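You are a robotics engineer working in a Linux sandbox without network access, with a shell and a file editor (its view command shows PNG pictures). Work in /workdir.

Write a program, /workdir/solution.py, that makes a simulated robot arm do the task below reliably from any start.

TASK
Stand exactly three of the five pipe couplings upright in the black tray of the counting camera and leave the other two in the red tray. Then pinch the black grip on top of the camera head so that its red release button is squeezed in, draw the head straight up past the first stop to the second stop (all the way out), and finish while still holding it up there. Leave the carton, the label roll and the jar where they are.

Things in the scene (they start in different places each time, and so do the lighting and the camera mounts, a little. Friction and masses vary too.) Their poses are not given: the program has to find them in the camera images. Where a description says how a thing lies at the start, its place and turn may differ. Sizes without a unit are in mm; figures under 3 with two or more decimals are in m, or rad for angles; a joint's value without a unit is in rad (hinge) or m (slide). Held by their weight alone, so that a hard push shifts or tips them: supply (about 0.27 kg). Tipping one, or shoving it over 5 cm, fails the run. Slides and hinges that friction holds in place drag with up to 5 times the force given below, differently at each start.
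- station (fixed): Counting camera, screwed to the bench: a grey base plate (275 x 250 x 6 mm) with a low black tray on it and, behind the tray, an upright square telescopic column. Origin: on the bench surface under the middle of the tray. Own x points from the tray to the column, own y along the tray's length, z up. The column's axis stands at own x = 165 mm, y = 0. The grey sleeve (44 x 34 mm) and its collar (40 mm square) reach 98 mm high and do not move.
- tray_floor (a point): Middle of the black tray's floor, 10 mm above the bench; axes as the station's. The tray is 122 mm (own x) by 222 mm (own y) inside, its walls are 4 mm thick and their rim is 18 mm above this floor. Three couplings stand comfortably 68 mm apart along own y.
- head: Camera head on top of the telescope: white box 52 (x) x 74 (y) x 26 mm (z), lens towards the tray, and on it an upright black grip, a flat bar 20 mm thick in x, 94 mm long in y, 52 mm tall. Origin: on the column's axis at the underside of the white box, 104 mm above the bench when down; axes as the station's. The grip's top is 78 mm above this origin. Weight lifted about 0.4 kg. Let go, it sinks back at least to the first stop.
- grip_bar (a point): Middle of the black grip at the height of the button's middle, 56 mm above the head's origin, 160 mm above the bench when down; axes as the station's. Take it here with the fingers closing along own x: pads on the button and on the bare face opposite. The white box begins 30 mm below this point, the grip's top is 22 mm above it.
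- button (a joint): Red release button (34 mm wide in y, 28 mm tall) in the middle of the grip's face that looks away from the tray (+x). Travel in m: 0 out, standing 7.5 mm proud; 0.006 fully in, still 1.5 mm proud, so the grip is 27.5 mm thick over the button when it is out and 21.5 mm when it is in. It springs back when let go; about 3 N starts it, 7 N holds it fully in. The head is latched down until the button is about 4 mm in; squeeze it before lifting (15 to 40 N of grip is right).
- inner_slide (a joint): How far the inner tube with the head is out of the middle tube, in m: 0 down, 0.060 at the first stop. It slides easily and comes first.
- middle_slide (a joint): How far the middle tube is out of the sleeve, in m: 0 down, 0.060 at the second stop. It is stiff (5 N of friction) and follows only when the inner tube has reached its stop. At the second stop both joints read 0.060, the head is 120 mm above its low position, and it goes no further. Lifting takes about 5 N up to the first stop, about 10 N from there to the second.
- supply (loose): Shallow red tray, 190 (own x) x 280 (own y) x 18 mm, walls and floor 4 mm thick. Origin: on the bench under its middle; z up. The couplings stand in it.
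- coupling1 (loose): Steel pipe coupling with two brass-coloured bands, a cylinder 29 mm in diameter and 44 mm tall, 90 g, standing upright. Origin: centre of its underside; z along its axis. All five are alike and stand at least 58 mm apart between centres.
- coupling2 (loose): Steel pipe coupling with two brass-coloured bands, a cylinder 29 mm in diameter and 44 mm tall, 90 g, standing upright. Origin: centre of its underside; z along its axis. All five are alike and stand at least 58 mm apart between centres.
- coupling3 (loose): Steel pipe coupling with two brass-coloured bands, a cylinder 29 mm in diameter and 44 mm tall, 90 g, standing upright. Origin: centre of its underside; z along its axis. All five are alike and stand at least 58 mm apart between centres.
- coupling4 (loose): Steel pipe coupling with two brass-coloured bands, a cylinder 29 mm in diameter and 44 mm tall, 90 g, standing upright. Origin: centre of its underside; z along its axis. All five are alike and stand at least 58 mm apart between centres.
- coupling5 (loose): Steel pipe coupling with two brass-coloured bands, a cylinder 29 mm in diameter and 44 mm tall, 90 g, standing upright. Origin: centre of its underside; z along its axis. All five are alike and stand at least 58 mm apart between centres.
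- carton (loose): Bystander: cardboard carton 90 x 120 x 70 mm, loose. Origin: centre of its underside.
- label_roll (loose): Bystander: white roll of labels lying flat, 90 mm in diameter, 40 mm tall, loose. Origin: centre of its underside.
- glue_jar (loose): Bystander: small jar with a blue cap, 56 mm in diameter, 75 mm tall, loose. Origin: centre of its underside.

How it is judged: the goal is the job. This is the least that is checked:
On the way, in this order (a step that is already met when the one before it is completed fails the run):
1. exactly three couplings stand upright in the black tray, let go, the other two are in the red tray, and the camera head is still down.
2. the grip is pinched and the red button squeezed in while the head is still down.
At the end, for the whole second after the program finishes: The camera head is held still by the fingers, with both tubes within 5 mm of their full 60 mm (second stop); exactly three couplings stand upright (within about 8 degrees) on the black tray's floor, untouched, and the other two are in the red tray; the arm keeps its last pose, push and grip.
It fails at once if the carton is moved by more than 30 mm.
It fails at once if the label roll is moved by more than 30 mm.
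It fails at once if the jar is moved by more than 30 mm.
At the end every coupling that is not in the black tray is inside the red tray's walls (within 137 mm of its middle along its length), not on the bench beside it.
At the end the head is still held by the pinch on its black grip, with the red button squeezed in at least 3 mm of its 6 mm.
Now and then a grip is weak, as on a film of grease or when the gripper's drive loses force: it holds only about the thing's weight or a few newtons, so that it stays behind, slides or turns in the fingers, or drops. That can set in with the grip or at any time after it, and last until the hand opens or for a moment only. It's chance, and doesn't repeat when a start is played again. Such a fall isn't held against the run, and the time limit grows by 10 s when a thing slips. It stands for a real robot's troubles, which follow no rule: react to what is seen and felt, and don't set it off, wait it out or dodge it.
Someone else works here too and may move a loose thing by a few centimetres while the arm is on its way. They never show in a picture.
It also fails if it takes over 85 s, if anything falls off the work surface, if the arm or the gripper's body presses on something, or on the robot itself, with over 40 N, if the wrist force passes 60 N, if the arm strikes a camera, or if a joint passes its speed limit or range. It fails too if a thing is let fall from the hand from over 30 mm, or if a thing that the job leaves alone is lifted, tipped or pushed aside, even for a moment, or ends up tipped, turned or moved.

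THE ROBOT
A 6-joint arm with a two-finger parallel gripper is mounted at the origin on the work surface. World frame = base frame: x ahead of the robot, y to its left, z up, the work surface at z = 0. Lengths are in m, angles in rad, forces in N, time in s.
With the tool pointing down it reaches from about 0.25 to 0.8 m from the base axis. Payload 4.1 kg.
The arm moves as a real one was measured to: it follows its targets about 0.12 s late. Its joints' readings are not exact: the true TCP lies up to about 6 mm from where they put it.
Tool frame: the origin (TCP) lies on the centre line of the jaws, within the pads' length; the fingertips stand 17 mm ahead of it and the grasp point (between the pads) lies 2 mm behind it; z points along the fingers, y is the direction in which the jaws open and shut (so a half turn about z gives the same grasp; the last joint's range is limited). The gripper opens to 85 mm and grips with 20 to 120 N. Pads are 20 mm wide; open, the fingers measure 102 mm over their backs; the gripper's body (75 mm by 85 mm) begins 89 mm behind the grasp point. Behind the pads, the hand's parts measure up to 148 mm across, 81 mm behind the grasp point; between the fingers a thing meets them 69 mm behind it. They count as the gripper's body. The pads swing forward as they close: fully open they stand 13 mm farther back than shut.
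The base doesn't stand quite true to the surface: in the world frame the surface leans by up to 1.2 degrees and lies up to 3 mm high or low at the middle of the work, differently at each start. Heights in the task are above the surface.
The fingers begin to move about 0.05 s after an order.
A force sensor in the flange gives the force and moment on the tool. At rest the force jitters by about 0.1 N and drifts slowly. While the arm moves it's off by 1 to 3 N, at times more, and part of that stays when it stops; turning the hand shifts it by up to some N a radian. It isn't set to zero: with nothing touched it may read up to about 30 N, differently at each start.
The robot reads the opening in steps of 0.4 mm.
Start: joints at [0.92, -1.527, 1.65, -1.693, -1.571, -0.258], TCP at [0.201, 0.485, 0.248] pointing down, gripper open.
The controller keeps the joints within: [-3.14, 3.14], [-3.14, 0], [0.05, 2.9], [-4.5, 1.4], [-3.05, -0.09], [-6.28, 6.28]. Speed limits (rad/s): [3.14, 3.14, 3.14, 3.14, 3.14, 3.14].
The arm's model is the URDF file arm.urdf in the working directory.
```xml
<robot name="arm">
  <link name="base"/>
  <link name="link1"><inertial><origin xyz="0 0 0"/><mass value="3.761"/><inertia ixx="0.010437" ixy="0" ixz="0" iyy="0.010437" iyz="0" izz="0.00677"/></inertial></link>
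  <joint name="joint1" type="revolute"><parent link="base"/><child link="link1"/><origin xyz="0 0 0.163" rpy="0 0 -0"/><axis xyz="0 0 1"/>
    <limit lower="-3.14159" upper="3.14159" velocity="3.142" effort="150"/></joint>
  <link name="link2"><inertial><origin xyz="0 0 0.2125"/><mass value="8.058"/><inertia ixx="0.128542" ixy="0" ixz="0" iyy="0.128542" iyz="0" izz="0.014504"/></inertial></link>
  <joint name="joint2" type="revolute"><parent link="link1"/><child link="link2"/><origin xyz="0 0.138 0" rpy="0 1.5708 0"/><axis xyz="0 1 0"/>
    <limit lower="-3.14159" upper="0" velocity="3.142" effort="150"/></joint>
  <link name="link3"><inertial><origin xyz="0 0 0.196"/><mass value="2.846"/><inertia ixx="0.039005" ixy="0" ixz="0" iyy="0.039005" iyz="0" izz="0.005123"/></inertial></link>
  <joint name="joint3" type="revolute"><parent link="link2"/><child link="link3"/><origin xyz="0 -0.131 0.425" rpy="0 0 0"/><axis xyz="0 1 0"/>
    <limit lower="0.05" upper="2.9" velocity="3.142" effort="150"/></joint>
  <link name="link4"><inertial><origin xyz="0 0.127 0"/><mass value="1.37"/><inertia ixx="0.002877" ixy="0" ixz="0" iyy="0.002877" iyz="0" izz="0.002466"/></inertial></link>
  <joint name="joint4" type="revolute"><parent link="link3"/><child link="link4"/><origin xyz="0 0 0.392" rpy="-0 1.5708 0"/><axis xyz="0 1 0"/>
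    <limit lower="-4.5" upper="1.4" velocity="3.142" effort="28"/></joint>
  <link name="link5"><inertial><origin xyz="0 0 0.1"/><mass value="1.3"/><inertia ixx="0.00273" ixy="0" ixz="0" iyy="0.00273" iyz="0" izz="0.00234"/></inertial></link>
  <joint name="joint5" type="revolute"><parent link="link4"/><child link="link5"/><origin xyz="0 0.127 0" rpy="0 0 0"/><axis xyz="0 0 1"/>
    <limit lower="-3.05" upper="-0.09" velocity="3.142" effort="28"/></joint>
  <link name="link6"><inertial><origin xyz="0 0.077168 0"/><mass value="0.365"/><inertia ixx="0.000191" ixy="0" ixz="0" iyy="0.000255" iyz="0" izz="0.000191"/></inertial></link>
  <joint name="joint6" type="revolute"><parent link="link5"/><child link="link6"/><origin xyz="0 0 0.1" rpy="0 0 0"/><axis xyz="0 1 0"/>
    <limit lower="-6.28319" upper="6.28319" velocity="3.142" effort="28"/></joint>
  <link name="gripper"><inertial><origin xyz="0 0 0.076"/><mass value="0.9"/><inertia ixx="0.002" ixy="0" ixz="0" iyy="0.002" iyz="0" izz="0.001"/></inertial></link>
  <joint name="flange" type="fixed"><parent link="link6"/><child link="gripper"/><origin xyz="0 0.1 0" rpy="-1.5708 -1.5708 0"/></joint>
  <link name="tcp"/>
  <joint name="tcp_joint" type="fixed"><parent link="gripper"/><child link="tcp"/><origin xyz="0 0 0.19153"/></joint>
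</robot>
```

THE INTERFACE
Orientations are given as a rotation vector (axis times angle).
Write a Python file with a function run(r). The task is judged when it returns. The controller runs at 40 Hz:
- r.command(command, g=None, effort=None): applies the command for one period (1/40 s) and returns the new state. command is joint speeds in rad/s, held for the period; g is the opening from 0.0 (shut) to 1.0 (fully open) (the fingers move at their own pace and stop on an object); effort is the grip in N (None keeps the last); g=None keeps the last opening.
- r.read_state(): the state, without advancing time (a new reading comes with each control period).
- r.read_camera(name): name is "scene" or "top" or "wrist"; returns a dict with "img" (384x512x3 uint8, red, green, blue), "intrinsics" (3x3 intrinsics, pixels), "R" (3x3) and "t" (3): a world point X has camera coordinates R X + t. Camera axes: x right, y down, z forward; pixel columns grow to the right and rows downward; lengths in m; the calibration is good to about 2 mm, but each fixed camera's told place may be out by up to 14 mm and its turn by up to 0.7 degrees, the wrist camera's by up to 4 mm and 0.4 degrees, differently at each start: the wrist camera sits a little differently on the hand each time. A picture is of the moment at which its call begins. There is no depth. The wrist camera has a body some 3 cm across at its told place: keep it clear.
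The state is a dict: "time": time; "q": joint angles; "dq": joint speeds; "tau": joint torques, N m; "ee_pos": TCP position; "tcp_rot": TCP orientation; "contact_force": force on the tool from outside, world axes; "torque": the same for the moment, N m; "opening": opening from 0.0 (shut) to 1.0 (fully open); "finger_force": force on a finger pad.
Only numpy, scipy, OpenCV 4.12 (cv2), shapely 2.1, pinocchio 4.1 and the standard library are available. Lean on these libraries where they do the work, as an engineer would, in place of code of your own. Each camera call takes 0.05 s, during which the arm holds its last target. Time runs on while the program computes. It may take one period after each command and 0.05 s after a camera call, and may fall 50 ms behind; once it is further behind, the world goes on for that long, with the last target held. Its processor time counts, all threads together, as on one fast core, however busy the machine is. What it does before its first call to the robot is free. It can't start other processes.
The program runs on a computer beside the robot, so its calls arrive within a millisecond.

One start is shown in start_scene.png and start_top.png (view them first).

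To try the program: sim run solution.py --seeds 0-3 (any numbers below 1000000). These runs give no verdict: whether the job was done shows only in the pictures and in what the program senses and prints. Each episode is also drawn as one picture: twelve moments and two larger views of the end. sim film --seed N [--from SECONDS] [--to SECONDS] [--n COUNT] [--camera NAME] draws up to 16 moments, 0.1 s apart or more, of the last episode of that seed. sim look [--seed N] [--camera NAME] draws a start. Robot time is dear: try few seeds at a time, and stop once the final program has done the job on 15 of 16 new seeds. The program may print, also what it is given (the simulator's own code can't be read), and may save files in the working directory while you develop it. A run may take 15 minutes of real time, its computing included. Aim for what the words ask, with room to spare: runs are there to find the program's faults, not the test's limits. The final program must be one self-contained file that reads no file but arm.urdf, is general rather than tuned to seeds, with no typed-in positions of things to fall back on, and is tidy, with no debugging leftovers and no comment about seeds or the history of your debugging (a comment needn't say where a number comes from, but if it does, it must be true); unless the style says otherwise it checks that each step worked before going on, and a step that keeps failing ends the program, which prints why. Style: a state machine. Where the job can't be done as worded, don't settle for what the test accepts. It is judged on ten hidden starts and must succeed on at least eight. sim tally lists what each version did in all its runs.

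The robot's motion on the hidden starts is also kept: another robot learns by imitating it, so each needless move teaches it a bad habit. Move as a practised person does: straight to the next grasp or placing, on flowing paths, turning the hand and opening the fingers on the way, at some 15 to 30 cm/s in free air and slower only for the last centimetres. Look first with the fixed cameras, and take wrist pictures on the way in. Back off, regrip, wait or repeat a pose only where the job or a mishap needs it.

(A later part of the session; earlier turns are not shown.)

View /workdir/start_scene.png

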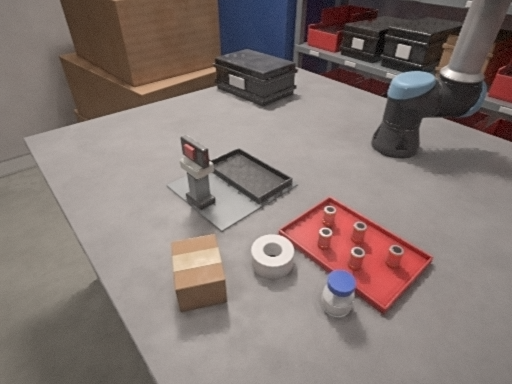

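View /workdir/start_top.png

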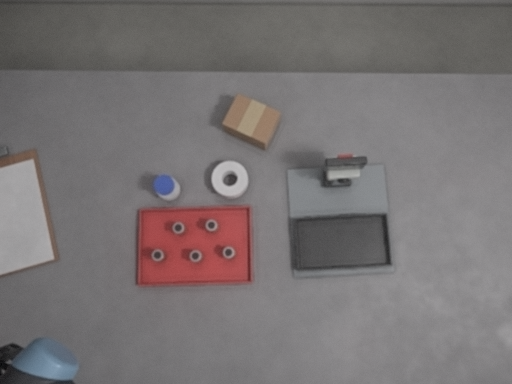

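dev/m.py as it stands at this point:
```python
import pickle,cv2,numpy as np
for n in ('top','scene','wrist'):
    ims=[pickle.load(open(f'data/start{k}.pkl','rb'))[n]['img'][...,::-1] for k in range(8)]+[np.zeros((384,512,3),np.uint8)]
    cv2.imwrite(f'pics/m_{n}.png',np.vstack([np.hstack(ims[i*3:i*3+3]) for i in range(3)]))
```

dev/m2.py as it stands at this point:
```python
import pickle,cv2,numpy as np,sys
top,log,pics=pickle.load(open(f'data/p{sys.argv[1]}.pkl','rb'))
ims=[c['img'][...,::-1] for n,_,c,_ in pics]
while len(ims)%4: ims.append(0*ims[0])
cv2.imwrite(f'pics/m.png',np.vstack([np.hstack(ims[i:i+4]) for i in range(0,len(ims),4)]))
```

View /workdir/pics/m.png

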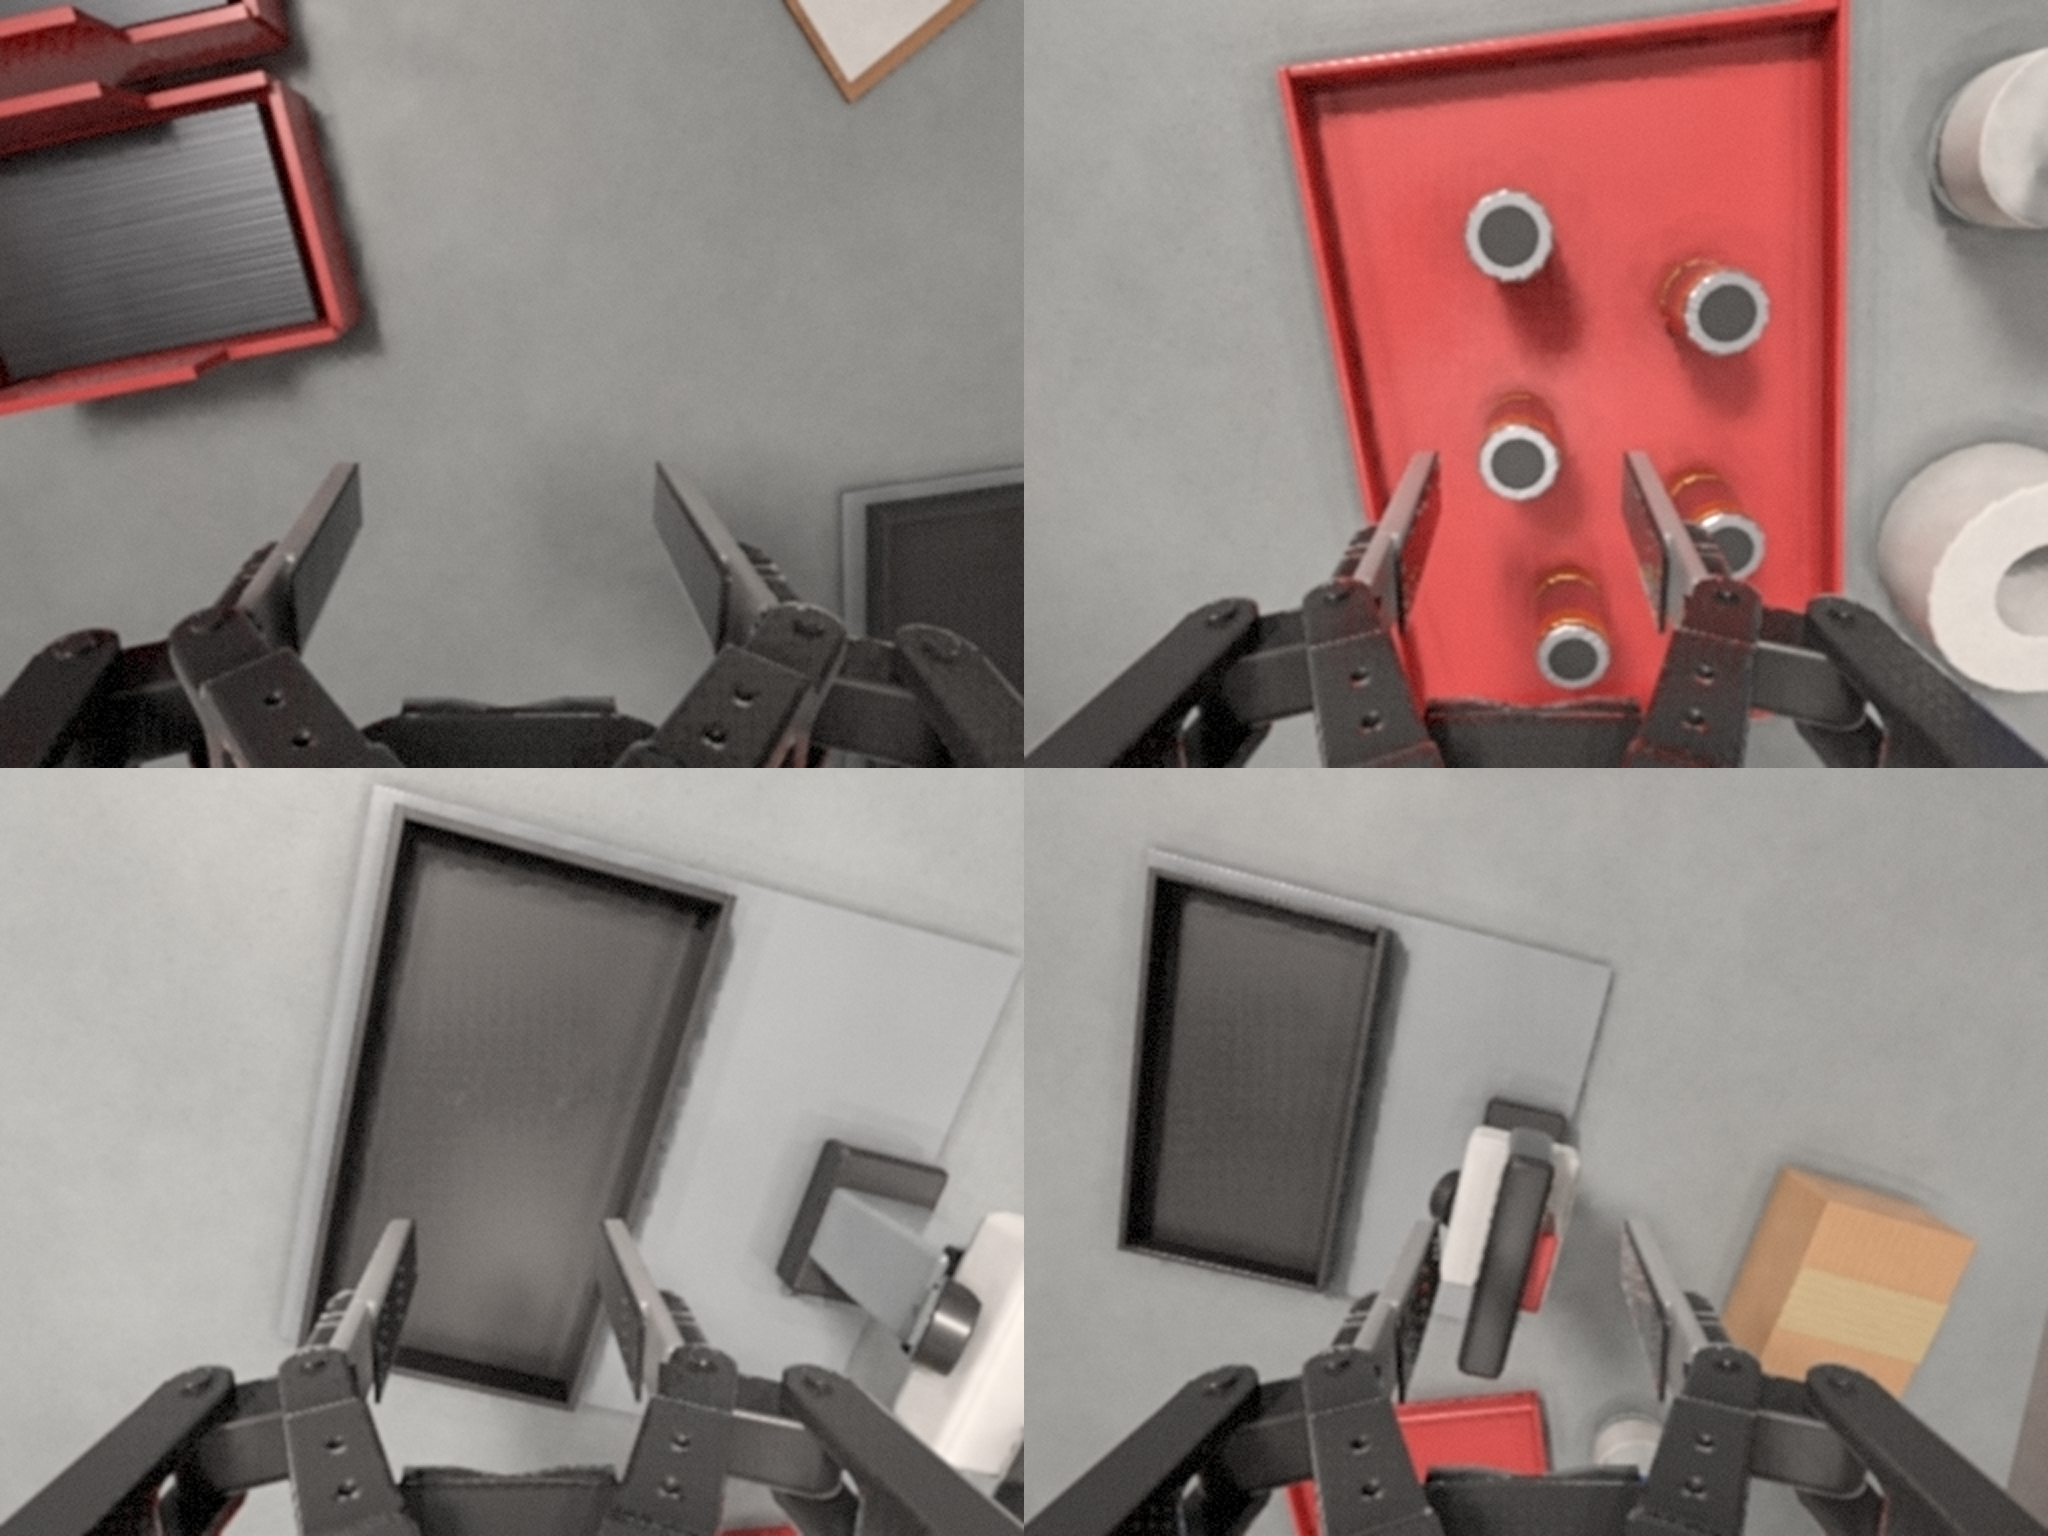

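```bash
cd /workdir; cat > dev/vis.py <<'E'
import cv2
import numpy as np
from scipy.optimize import least_squares
from scipy.spatial.transform import Rotation
cv2.setNumThreads(1)

RADIUS, BORE, LENGTH = 0.0145, 0.0103, 0.044
PAD_HALF_WIDTH, PAD_THICKNESS, STROKE = 0.010, 0.0085, 0.085


def turn(yaw):
    c, s = np.cos(yaw), np.sin(yaw)
    return np.array([[c, -s, 0.0], [s, c, 0.0], [0.0, 0.0, 1.0]])


def to_world(pose, points):
    """Points given in the frame pose = (x, y, z, yaw), in world coordinates."""
    return np.asarray(points) @ turn(pose[3]).T + pose[:3]


def to_local(pose, points):
    return (np.asarray(points) - pose[:3]) @ turn(pose[3])


def tip_reach(gap):
    """How far the fingertips stand ahead of the TCP; the pads swing back as they open."""
    return 0.017 - 0.013 * (gap / STROKE) ** 2.5


class Picture:
    def __init__(self, shot, shift):
        self.rgb, self.K, self.R = shot["img"], shot["intrinsics"], shot["R"]
        self.eye = -self.R.T @ shot["t"] + shift
        self.clear = np.ones(self.rgb.shape[:2], np.float32)
        red, green, blue = cv2.split(cv2.GaussianBlur(self.rgb.astype(np.float32), (0, 0), 0.7))
        self.green = green
        self.light = np.log(np.maximum(red, green) + 20.0)
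        self.pale = (green + blue + 10.0) / (red + 5.0) * 0.5

    def project(self, points):
        p = (points - self.eye) @ (self.K @ self.R).T
        return p[..., :2] / p[..., 2:]

    def on_plane(self, pixels, z):
        pixels = np.asarray(pixels, float)
        rays = np.concatenate([pixels, np.ones_like(pixels[..., :1])], -1) @ np.linalg.inv(self.K @ self.R).T
        return self.eye + rays * (z - self.eye[2]) / rays[..., 2:]

    @staticmethod
    def sample(channel, pixels):
        grid = pixels.reshape(-1, pixels.shape[-2], 2).astype(np.float32)
        return cv2.remap(channel, grid, None, cv2.INTER_LINEAR).reshape(pixels.shape[:-1])

    def plan(self, channel, corner, size, cell):
        """The channel redrawn on a level plane: columns along x and rows along y from the corner."""
        frame = np.column_stack([[cell, 0, 0], [0, cell, 0], corner - self.eye])
        return cv2.warpPerspective(channel, self.K @ self.R @ frame, size, flags=cv2.INTER_LINEAR | cv2.WARP_INVERSE_MAP)

    def hide_hand(self, tcp, rotation, gap):
        tip = tip_reach(gap)
        parts = [((-0.04, 0.04), (-0.043, 0.043), (-0.10, -0.089))]
        for side in (-1, 1):
            inner = side * gap / 2
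            parts.append(((-0.012, 0.012), (inner - side * 0.001, inner + side * 0.009), (tip - 0.06, tip + 0.001)))
            parts.append(((-0.016, 0.016), (inner, inner + side * 0.022), (tip - 0.07, tip - 0.048)))
            parts.append(((-0.02, 0.02), (inner * 0.75, side * 0.095), (-0.10, tip - 0.068)))
        for part in parts:
            corners = np.stack(np.meshgrid(*part), -1).reshape(-1, 3)
            hull = cv2.convexHull(self.project(corners @ rotation.T + tcp).round().astype(np.int32))
            cv2.fillConvexPoly(self.clear, hull, 0.0)


def edge(start, end, outward, count):
    """Sample points on a straight edge, each with its tangent and the side on which it is brighter."""
    start, end = np.array(start, float), np.array(end, float)
    points = start + np.linspace(0.08, 0.92, count)[:, None] * (end - start)
    tangent = (end - start) / np.linalg.norm(end - start)
    return np.stack([points, np.tile(tangent, (count, 1)), np.tile(outward, (count, 1))], 1)


def box_outline(half, low, high, eye, count=16):
    """The edges of an upright box that make its silhouette for an eye above it."""
    edges = []
    for axis in (0, 1):
        for side in (-1, 1):
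            out, along = np.eye(3)[axis] * side, np.eye(3)[1 - axis] * half[1 - axis]
            middle = out * half[axis] + [0, 0, low if eye @ out > half[axis] else high]
            edges.append(edge(middle - along, middle + along, out, count))
    return np.concatenate(edges)


def edge_pixels(picture, model, pose):
    """Where the model's edge points appear, and their unit normals in the picture."""
    at, ahead, outside = (picture.project(to_world(pose, model[:, 0] + 0.001 * d)) for d in (0, model[:, 1], model[:, 2]))
    normal = (ahead - at)[:, ::-1] * [1, -1]
    normal *= np.sign(np.sum(normal * (outside - at), 1, keepdims=True))
    return at, normal / (np.linalg.norm(normal, axis=1, keepdims=True) + 1e-9)


def search_edges(picture, channel, model, pose, shifts):
    """The pose moved by whichever of the shifts lays the model's edges on the most contrast."""
    _, normal = edge_pixels(picture, model, pose)
    at = picture.project(to_world(pose, model[:, 0]) + shifts[:, None])
    outer, inner = at + 2.5 * normal, at - 2.5 * normal
    step = np.clip(picture.sample(channel, outer) - picture.sample(channel, inner), -0.1, 0.4)
    seen = picture.sample(picture.clear, outer) * picture.sample(picture.clear, inner)
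    score = np.mean(step * seen, 1) - 0.2 * np.linalg.norm(shifts, axis=1)
    return pose + np.append(shifts[np.argmax(score)], 0.0)


def fit_edges(picture, channel, model, pose, spread, reaches=(6, 3)):
    """Refine a pose on the picture's edges. Returns it and the share of the model that was matched."""
    prior, spread = np.array(pose), np.array(spread)
    for reach in reaches:
        at, normal = edge_pixels(picture, model, pose)
        offsets = np.arange(-reach - 1.0, reach + 1.1, 0.5)
        lines = at[:, None] + offsets[:, None] * normal[:, None]
        profile = picture.sample(channel, lines)
        slope = profile[:, 2:] - profile[:, :-2]
        rows, peak = np.arange(len(at)), np.argmax(slope[:, 1:-1], 1) + 1
        before, top, after = (slope[rows, peak + k] for k in (-1, 0, 1))
        good = (top > 0.04) & (top >= before) & (top >= after) & (picture.sample(picture.clear, lines).min(1) > 0.9)
        if good.sum() < 8:
            return prior, 0.0
        found = offsets[peak + 1] + 0.25 * (before - after) / np.minimum(before - 2 * top + after, -1e-6)
        points, normal, goal = model[good, 0], normal[good], (at + found[:, None] * normal)[good]

        def misfit(step):
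            pixels = picture.project(to_world(prior + step * spread, points))
            return np.append(np.sum((pixels - goal) * normal, 1), 0.5 * step)

        fit = least_squares(misfit, (pose - prior) / spread, loss="soft_l1", f_scale=0.5, max_nfev=8)
        pose = prior + fit.x * spread
    return pose, np.sum(np.abs(fit.fun[:-4]) < 1.2) / len(model)


def grid(reach, step):
    ticks = np.arange(-reach, reach + step / 2, step)
    return np.stack(np.meshgrid(ticks, ticks, [0.0]), -1).reshape(-1, 3)


def find_rings(picture, middle, half, z, cell=0.00125):
    """Pixels of coupling tops (a bright ring round a dark bore) near height z, best first."""
    corner, size = np.array([*(middle - half), z]), tuple(int(v) for v in 2 * np.asarray(half) / cell)
    image = picture.plan(picture.green, corner, size, cell)
    seen = (picture.plan(picture.clear, corner, size, cell) > 0.99).astype(np.float32)
    n = int(0.0165 / cell)
    radius = np.hypot(*np.mgrid[-n:n + 1, -n:n + 1]) * cell
    ring = np.where(radius < BORE, 0.0, np.where(radius < RADIUS, 1.0, 0.2)).astype(np.float32)
    blur = 0.9 * (picture.eye[2] - z) / picture.K[0, 0] / cell
    ring = cv2.GaussianBlur(ring, (0, 0), blur)
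    window = (radius < 0.016).astype(np.float32)
    window /= window.sum()

    def mean(values, weights):
        return cv2.filter2D(values * seen, -1, weights * window, borderType=cv2.BORDER_CONSTANT) / share

    share = 1.0
    share = np.maximum(mean(1.0, 1.0), 1e-3)
    mi, mr = mean(image, 1.0), mean(1.0, ring)
    score = (mean(image, ring) - mi * mr) / np.sqrt(np.maximum(mean(image ** 2, 1.0) - mi ** 2, 60.0) * np.maximum(mean(1.0, ring ** 2) - mr ** 2, 0.01))
    score[share < 0.55] = 0.0
    peaks = np.argwhere((score > 0.4) & (score == cv2.dilate(score, np.ones((n + 4, n + 4), np.uint8))))
    found = []
    for row, col in peaks:
        patch = np.maximum(score[row - 1:row + 2, col - 1:col + 2] - score[row, col] + 0.15, 0)
        if patch.shape == (3, 3):
            fine = np.array([patch.sum(0) @ [-1, 0, 1], patch.sum(1) @ [-1, 0, 1], 0]) / patch.sum()
            found.append((score[row, col], share[row, col], corner + cell * (np.array([col, row, 0]) + fine)))
    return sorted(found, key=lambda f: -f[0])


def find_rectangle(picture, mask, half, z):
    """Pose of the patch of the mask that best matches a rectangle lying at height z, own x away from the robot."""
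    best = None
    for contour in cv2.findContours(mask.astype(np.uint8), cv2.RETR_EXTERNAL, cv2.CHAIN_APPROX_SIMPLE)[0]:
        if cv2.contourArea(contour) < 500:
            continue
        points = picture.on_plane(contour[:, 0], z)[:, :2]
        centre, sides, angle = cv2.minAreaRect(points.astype(np.float32))
        error = np.abs(np.sort(sides) - 2 * np.array(half)).sum()
        if error < 0.09 and (best is None or error < best[0]):
            yaw = np.radians(angle if sides[0] < sides[1] else angle + 90.0)
            best = error, np.array([*centre, 0.0, (yaw + np.pi / 2) % np.pi - np.pi / 2])
    return best


def pad_edges():
    tip, edges = tip_reach(STROKE), []
    for side in (-1, 1):
        y = side * STROKE / 2
        edges.append(edge((-PAD_HALF_WIDTH, y, tip), (PAD_HALF_WIDTH, y, tip), (0, 0, 1), 12))
        edges.append(edge((-PAD_HALF_WIDTH, y, tip), (-PAD_HALF_WIDTH, y, tip - 0.03), (-1, 0, 0), 12))
    return np.concatenate(edges)
E
cat > dev/t1.py <<'E'
import sys,pickle,time; sys.path.insert(0,'dev')
from vis import *
np.set_printoptions(precision=4,suppress=True,linewidth=200)
def draw(p,model,pose,im,s=3,col=(0,255,0)):
    for u in edge_pixels(p,model,pose)[0]: cv2.circle(im,tuple(int(v) for v in (u+.5)*s),1,col,-1)
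ims=[];P=[]
for k in range(8):
    d=pickle.load(open(f'data/start{k}.pkl','rb')); s=d['state']; c=dict(d['wrist']); R=Rotation.from_rotvec(s['tcp_rot']).as_matrix()
    c['t']=c['t']+c['R']@s['ee_pos']; c['R']=c['R']@R
    p=Picture(c,0); m=pad_edges()
    pose=search_edges(p,p.light,m,np.zeros(4),grid(.008,.001))
    pose,q=fit_edges(p,p.light,m,pose,[.01,.01,.01,1e-5]); P.append(pose)
    im=cv2.resize(p.rgb[...,::-1],None,fx=3,fy=3,interpolation=cv2.INTER_CUBIC); draw(p,m,pose,im); ims.append(im[620:1000,380:1150])
    t=Picture(d['top'],0)
    e1,red=find_rectangle(t,t.pale<.62,(.095,.14),.018)
    e2,blk=find_rectangle(t,cv2.morphologyEx((t.green<.65*np.median(t.green)).astype(np.uint8)*(t.pale>.7),cv2.MORPH_OPEN,np.ones((5,5))),(.065,.115),.028)
    red2,q1=fit_edges(t,t.pale,box_outline((.095,.14),0,.018,to_local(red,t.eye)),red,[.01,.01,1e-5,.05],(3,2))
    blk2,q2=fit_edges(t,t.light,box_outline((.065,.115),.006,.028,to_local(blk,t.eye)),blk,[.01,.01,1e-5,.05],(3,2))
    t0=time.time();f=find_rings(t,red[:2],np.array([.17,.2]),.048)
    print(k,pose*1000,round(q,2),'|',round(e1,3),red2,round(q1,2),round(e2,3),blk2,round(q2,2),np.array([a[0] for a in f[:7]]).round(2),round(time.time()-t0,3))
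print(np.mean(P,0),np.std(P,0))
cv2.imwrite('pics/m.png',np.vstack([np.hstack(ims[i:i+2]) for i in range(0,8,2)]))
E
python3 dev/t1.py
```

View /workdir/pics/m.png

```text
0 [ 1.3763 -0.8091 -6.2519 -0.    ] 1.0 | 0.005 [ 0.4646  0.1415  0.     -0.1684] 1.0 0.045 [ 0.4154 -0.2052 -0.      0.043 ] 0.86 [0.72 0.71 0.7  0.69 0.68 0.61 0.58] 0.035
1 [-1.9082 -0.2037 -3.8359  0.0001] 1.0 | 0.006 [ 0.5278 -0.1449  0.     -0.2249] 1.0 0.017 [ 0.522   0.1934  0.     -0.2057] 0.98 [0.8  0.79 0.77 0.76 0.76 0.62 0.6 ] 0.039
2 [-0.8655  0.3336 -5.8911 -0.0001] 1.0 | 0.005 [ 0.521  -0.2091  0.      0.1048] 1.0 0.022 [ 0.4315  0.1609  0.     -0.2525] 0.67 [0.76 0.75 0.75 0.71 0.68 0.61 0.59] 0.037
3 [-0.6544 -3.4834 -5.1859 -0.0001] 1.0 | 0.007 [ 0.4968  0.246  -0.     -0.0457] 0.98 0.013 [ 0.4115 -0.1467 -0.      0.2302] 0.8 [0.88 0.85 0.82 0.8  0.77 0.65 0.59] 0.034
4 [ 3.8932  0.1912 -2.6702 -0.    ] 1.0 | 0.008 [ 0.5331  0.1476 -0.     -0.2385] 0.98 0.007 [ 0.425  -0.1495 -0.     -0.1136] 0.95 [0.73 0.69 0.67 0.66 0.64 0.64 0.61] 0.033
5 [ 2.2077 -0.6198 -1.6144 -0.0001] 1.0 | 0.009 [ 0.4495 -0.1667 -0.     -0.1709] 0.95 0.014 [ 0.4541  0.1783 -0.     -0.1893] 0.56 [0.71 0.7  0.69 0.68 0.68 0.65 0.62] 0.036
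6 [ 1.1171  0.4473 -7.5836 -0.0001] 1.0 | 0.008 [ 0.4834 -0.2532  0.     -0.0766] 0.98 0.009 [ 0.5004  0.237  -0.     -0.0635] 0.83 [0.71 0.7  0.69 0.67 0.67 0.64 0.62] 0.039
7 [ 0.9366 -1.8737 -5.8093 -0.    ] 1.0 | 0.005 [ 0.5111  0.1842 -0.      0.1662] 0.98 0.037 [ 0.3995 -0.1954 -0.     -0.128 ] 0.91 [0.76 0.76 0.72 0.7  0.67 0.57 0.56] 0.037
[ 0.0008 -0.0008 -0.0049 -0.    ] [0.0017 0.0013 0.0019 0.    ]
```

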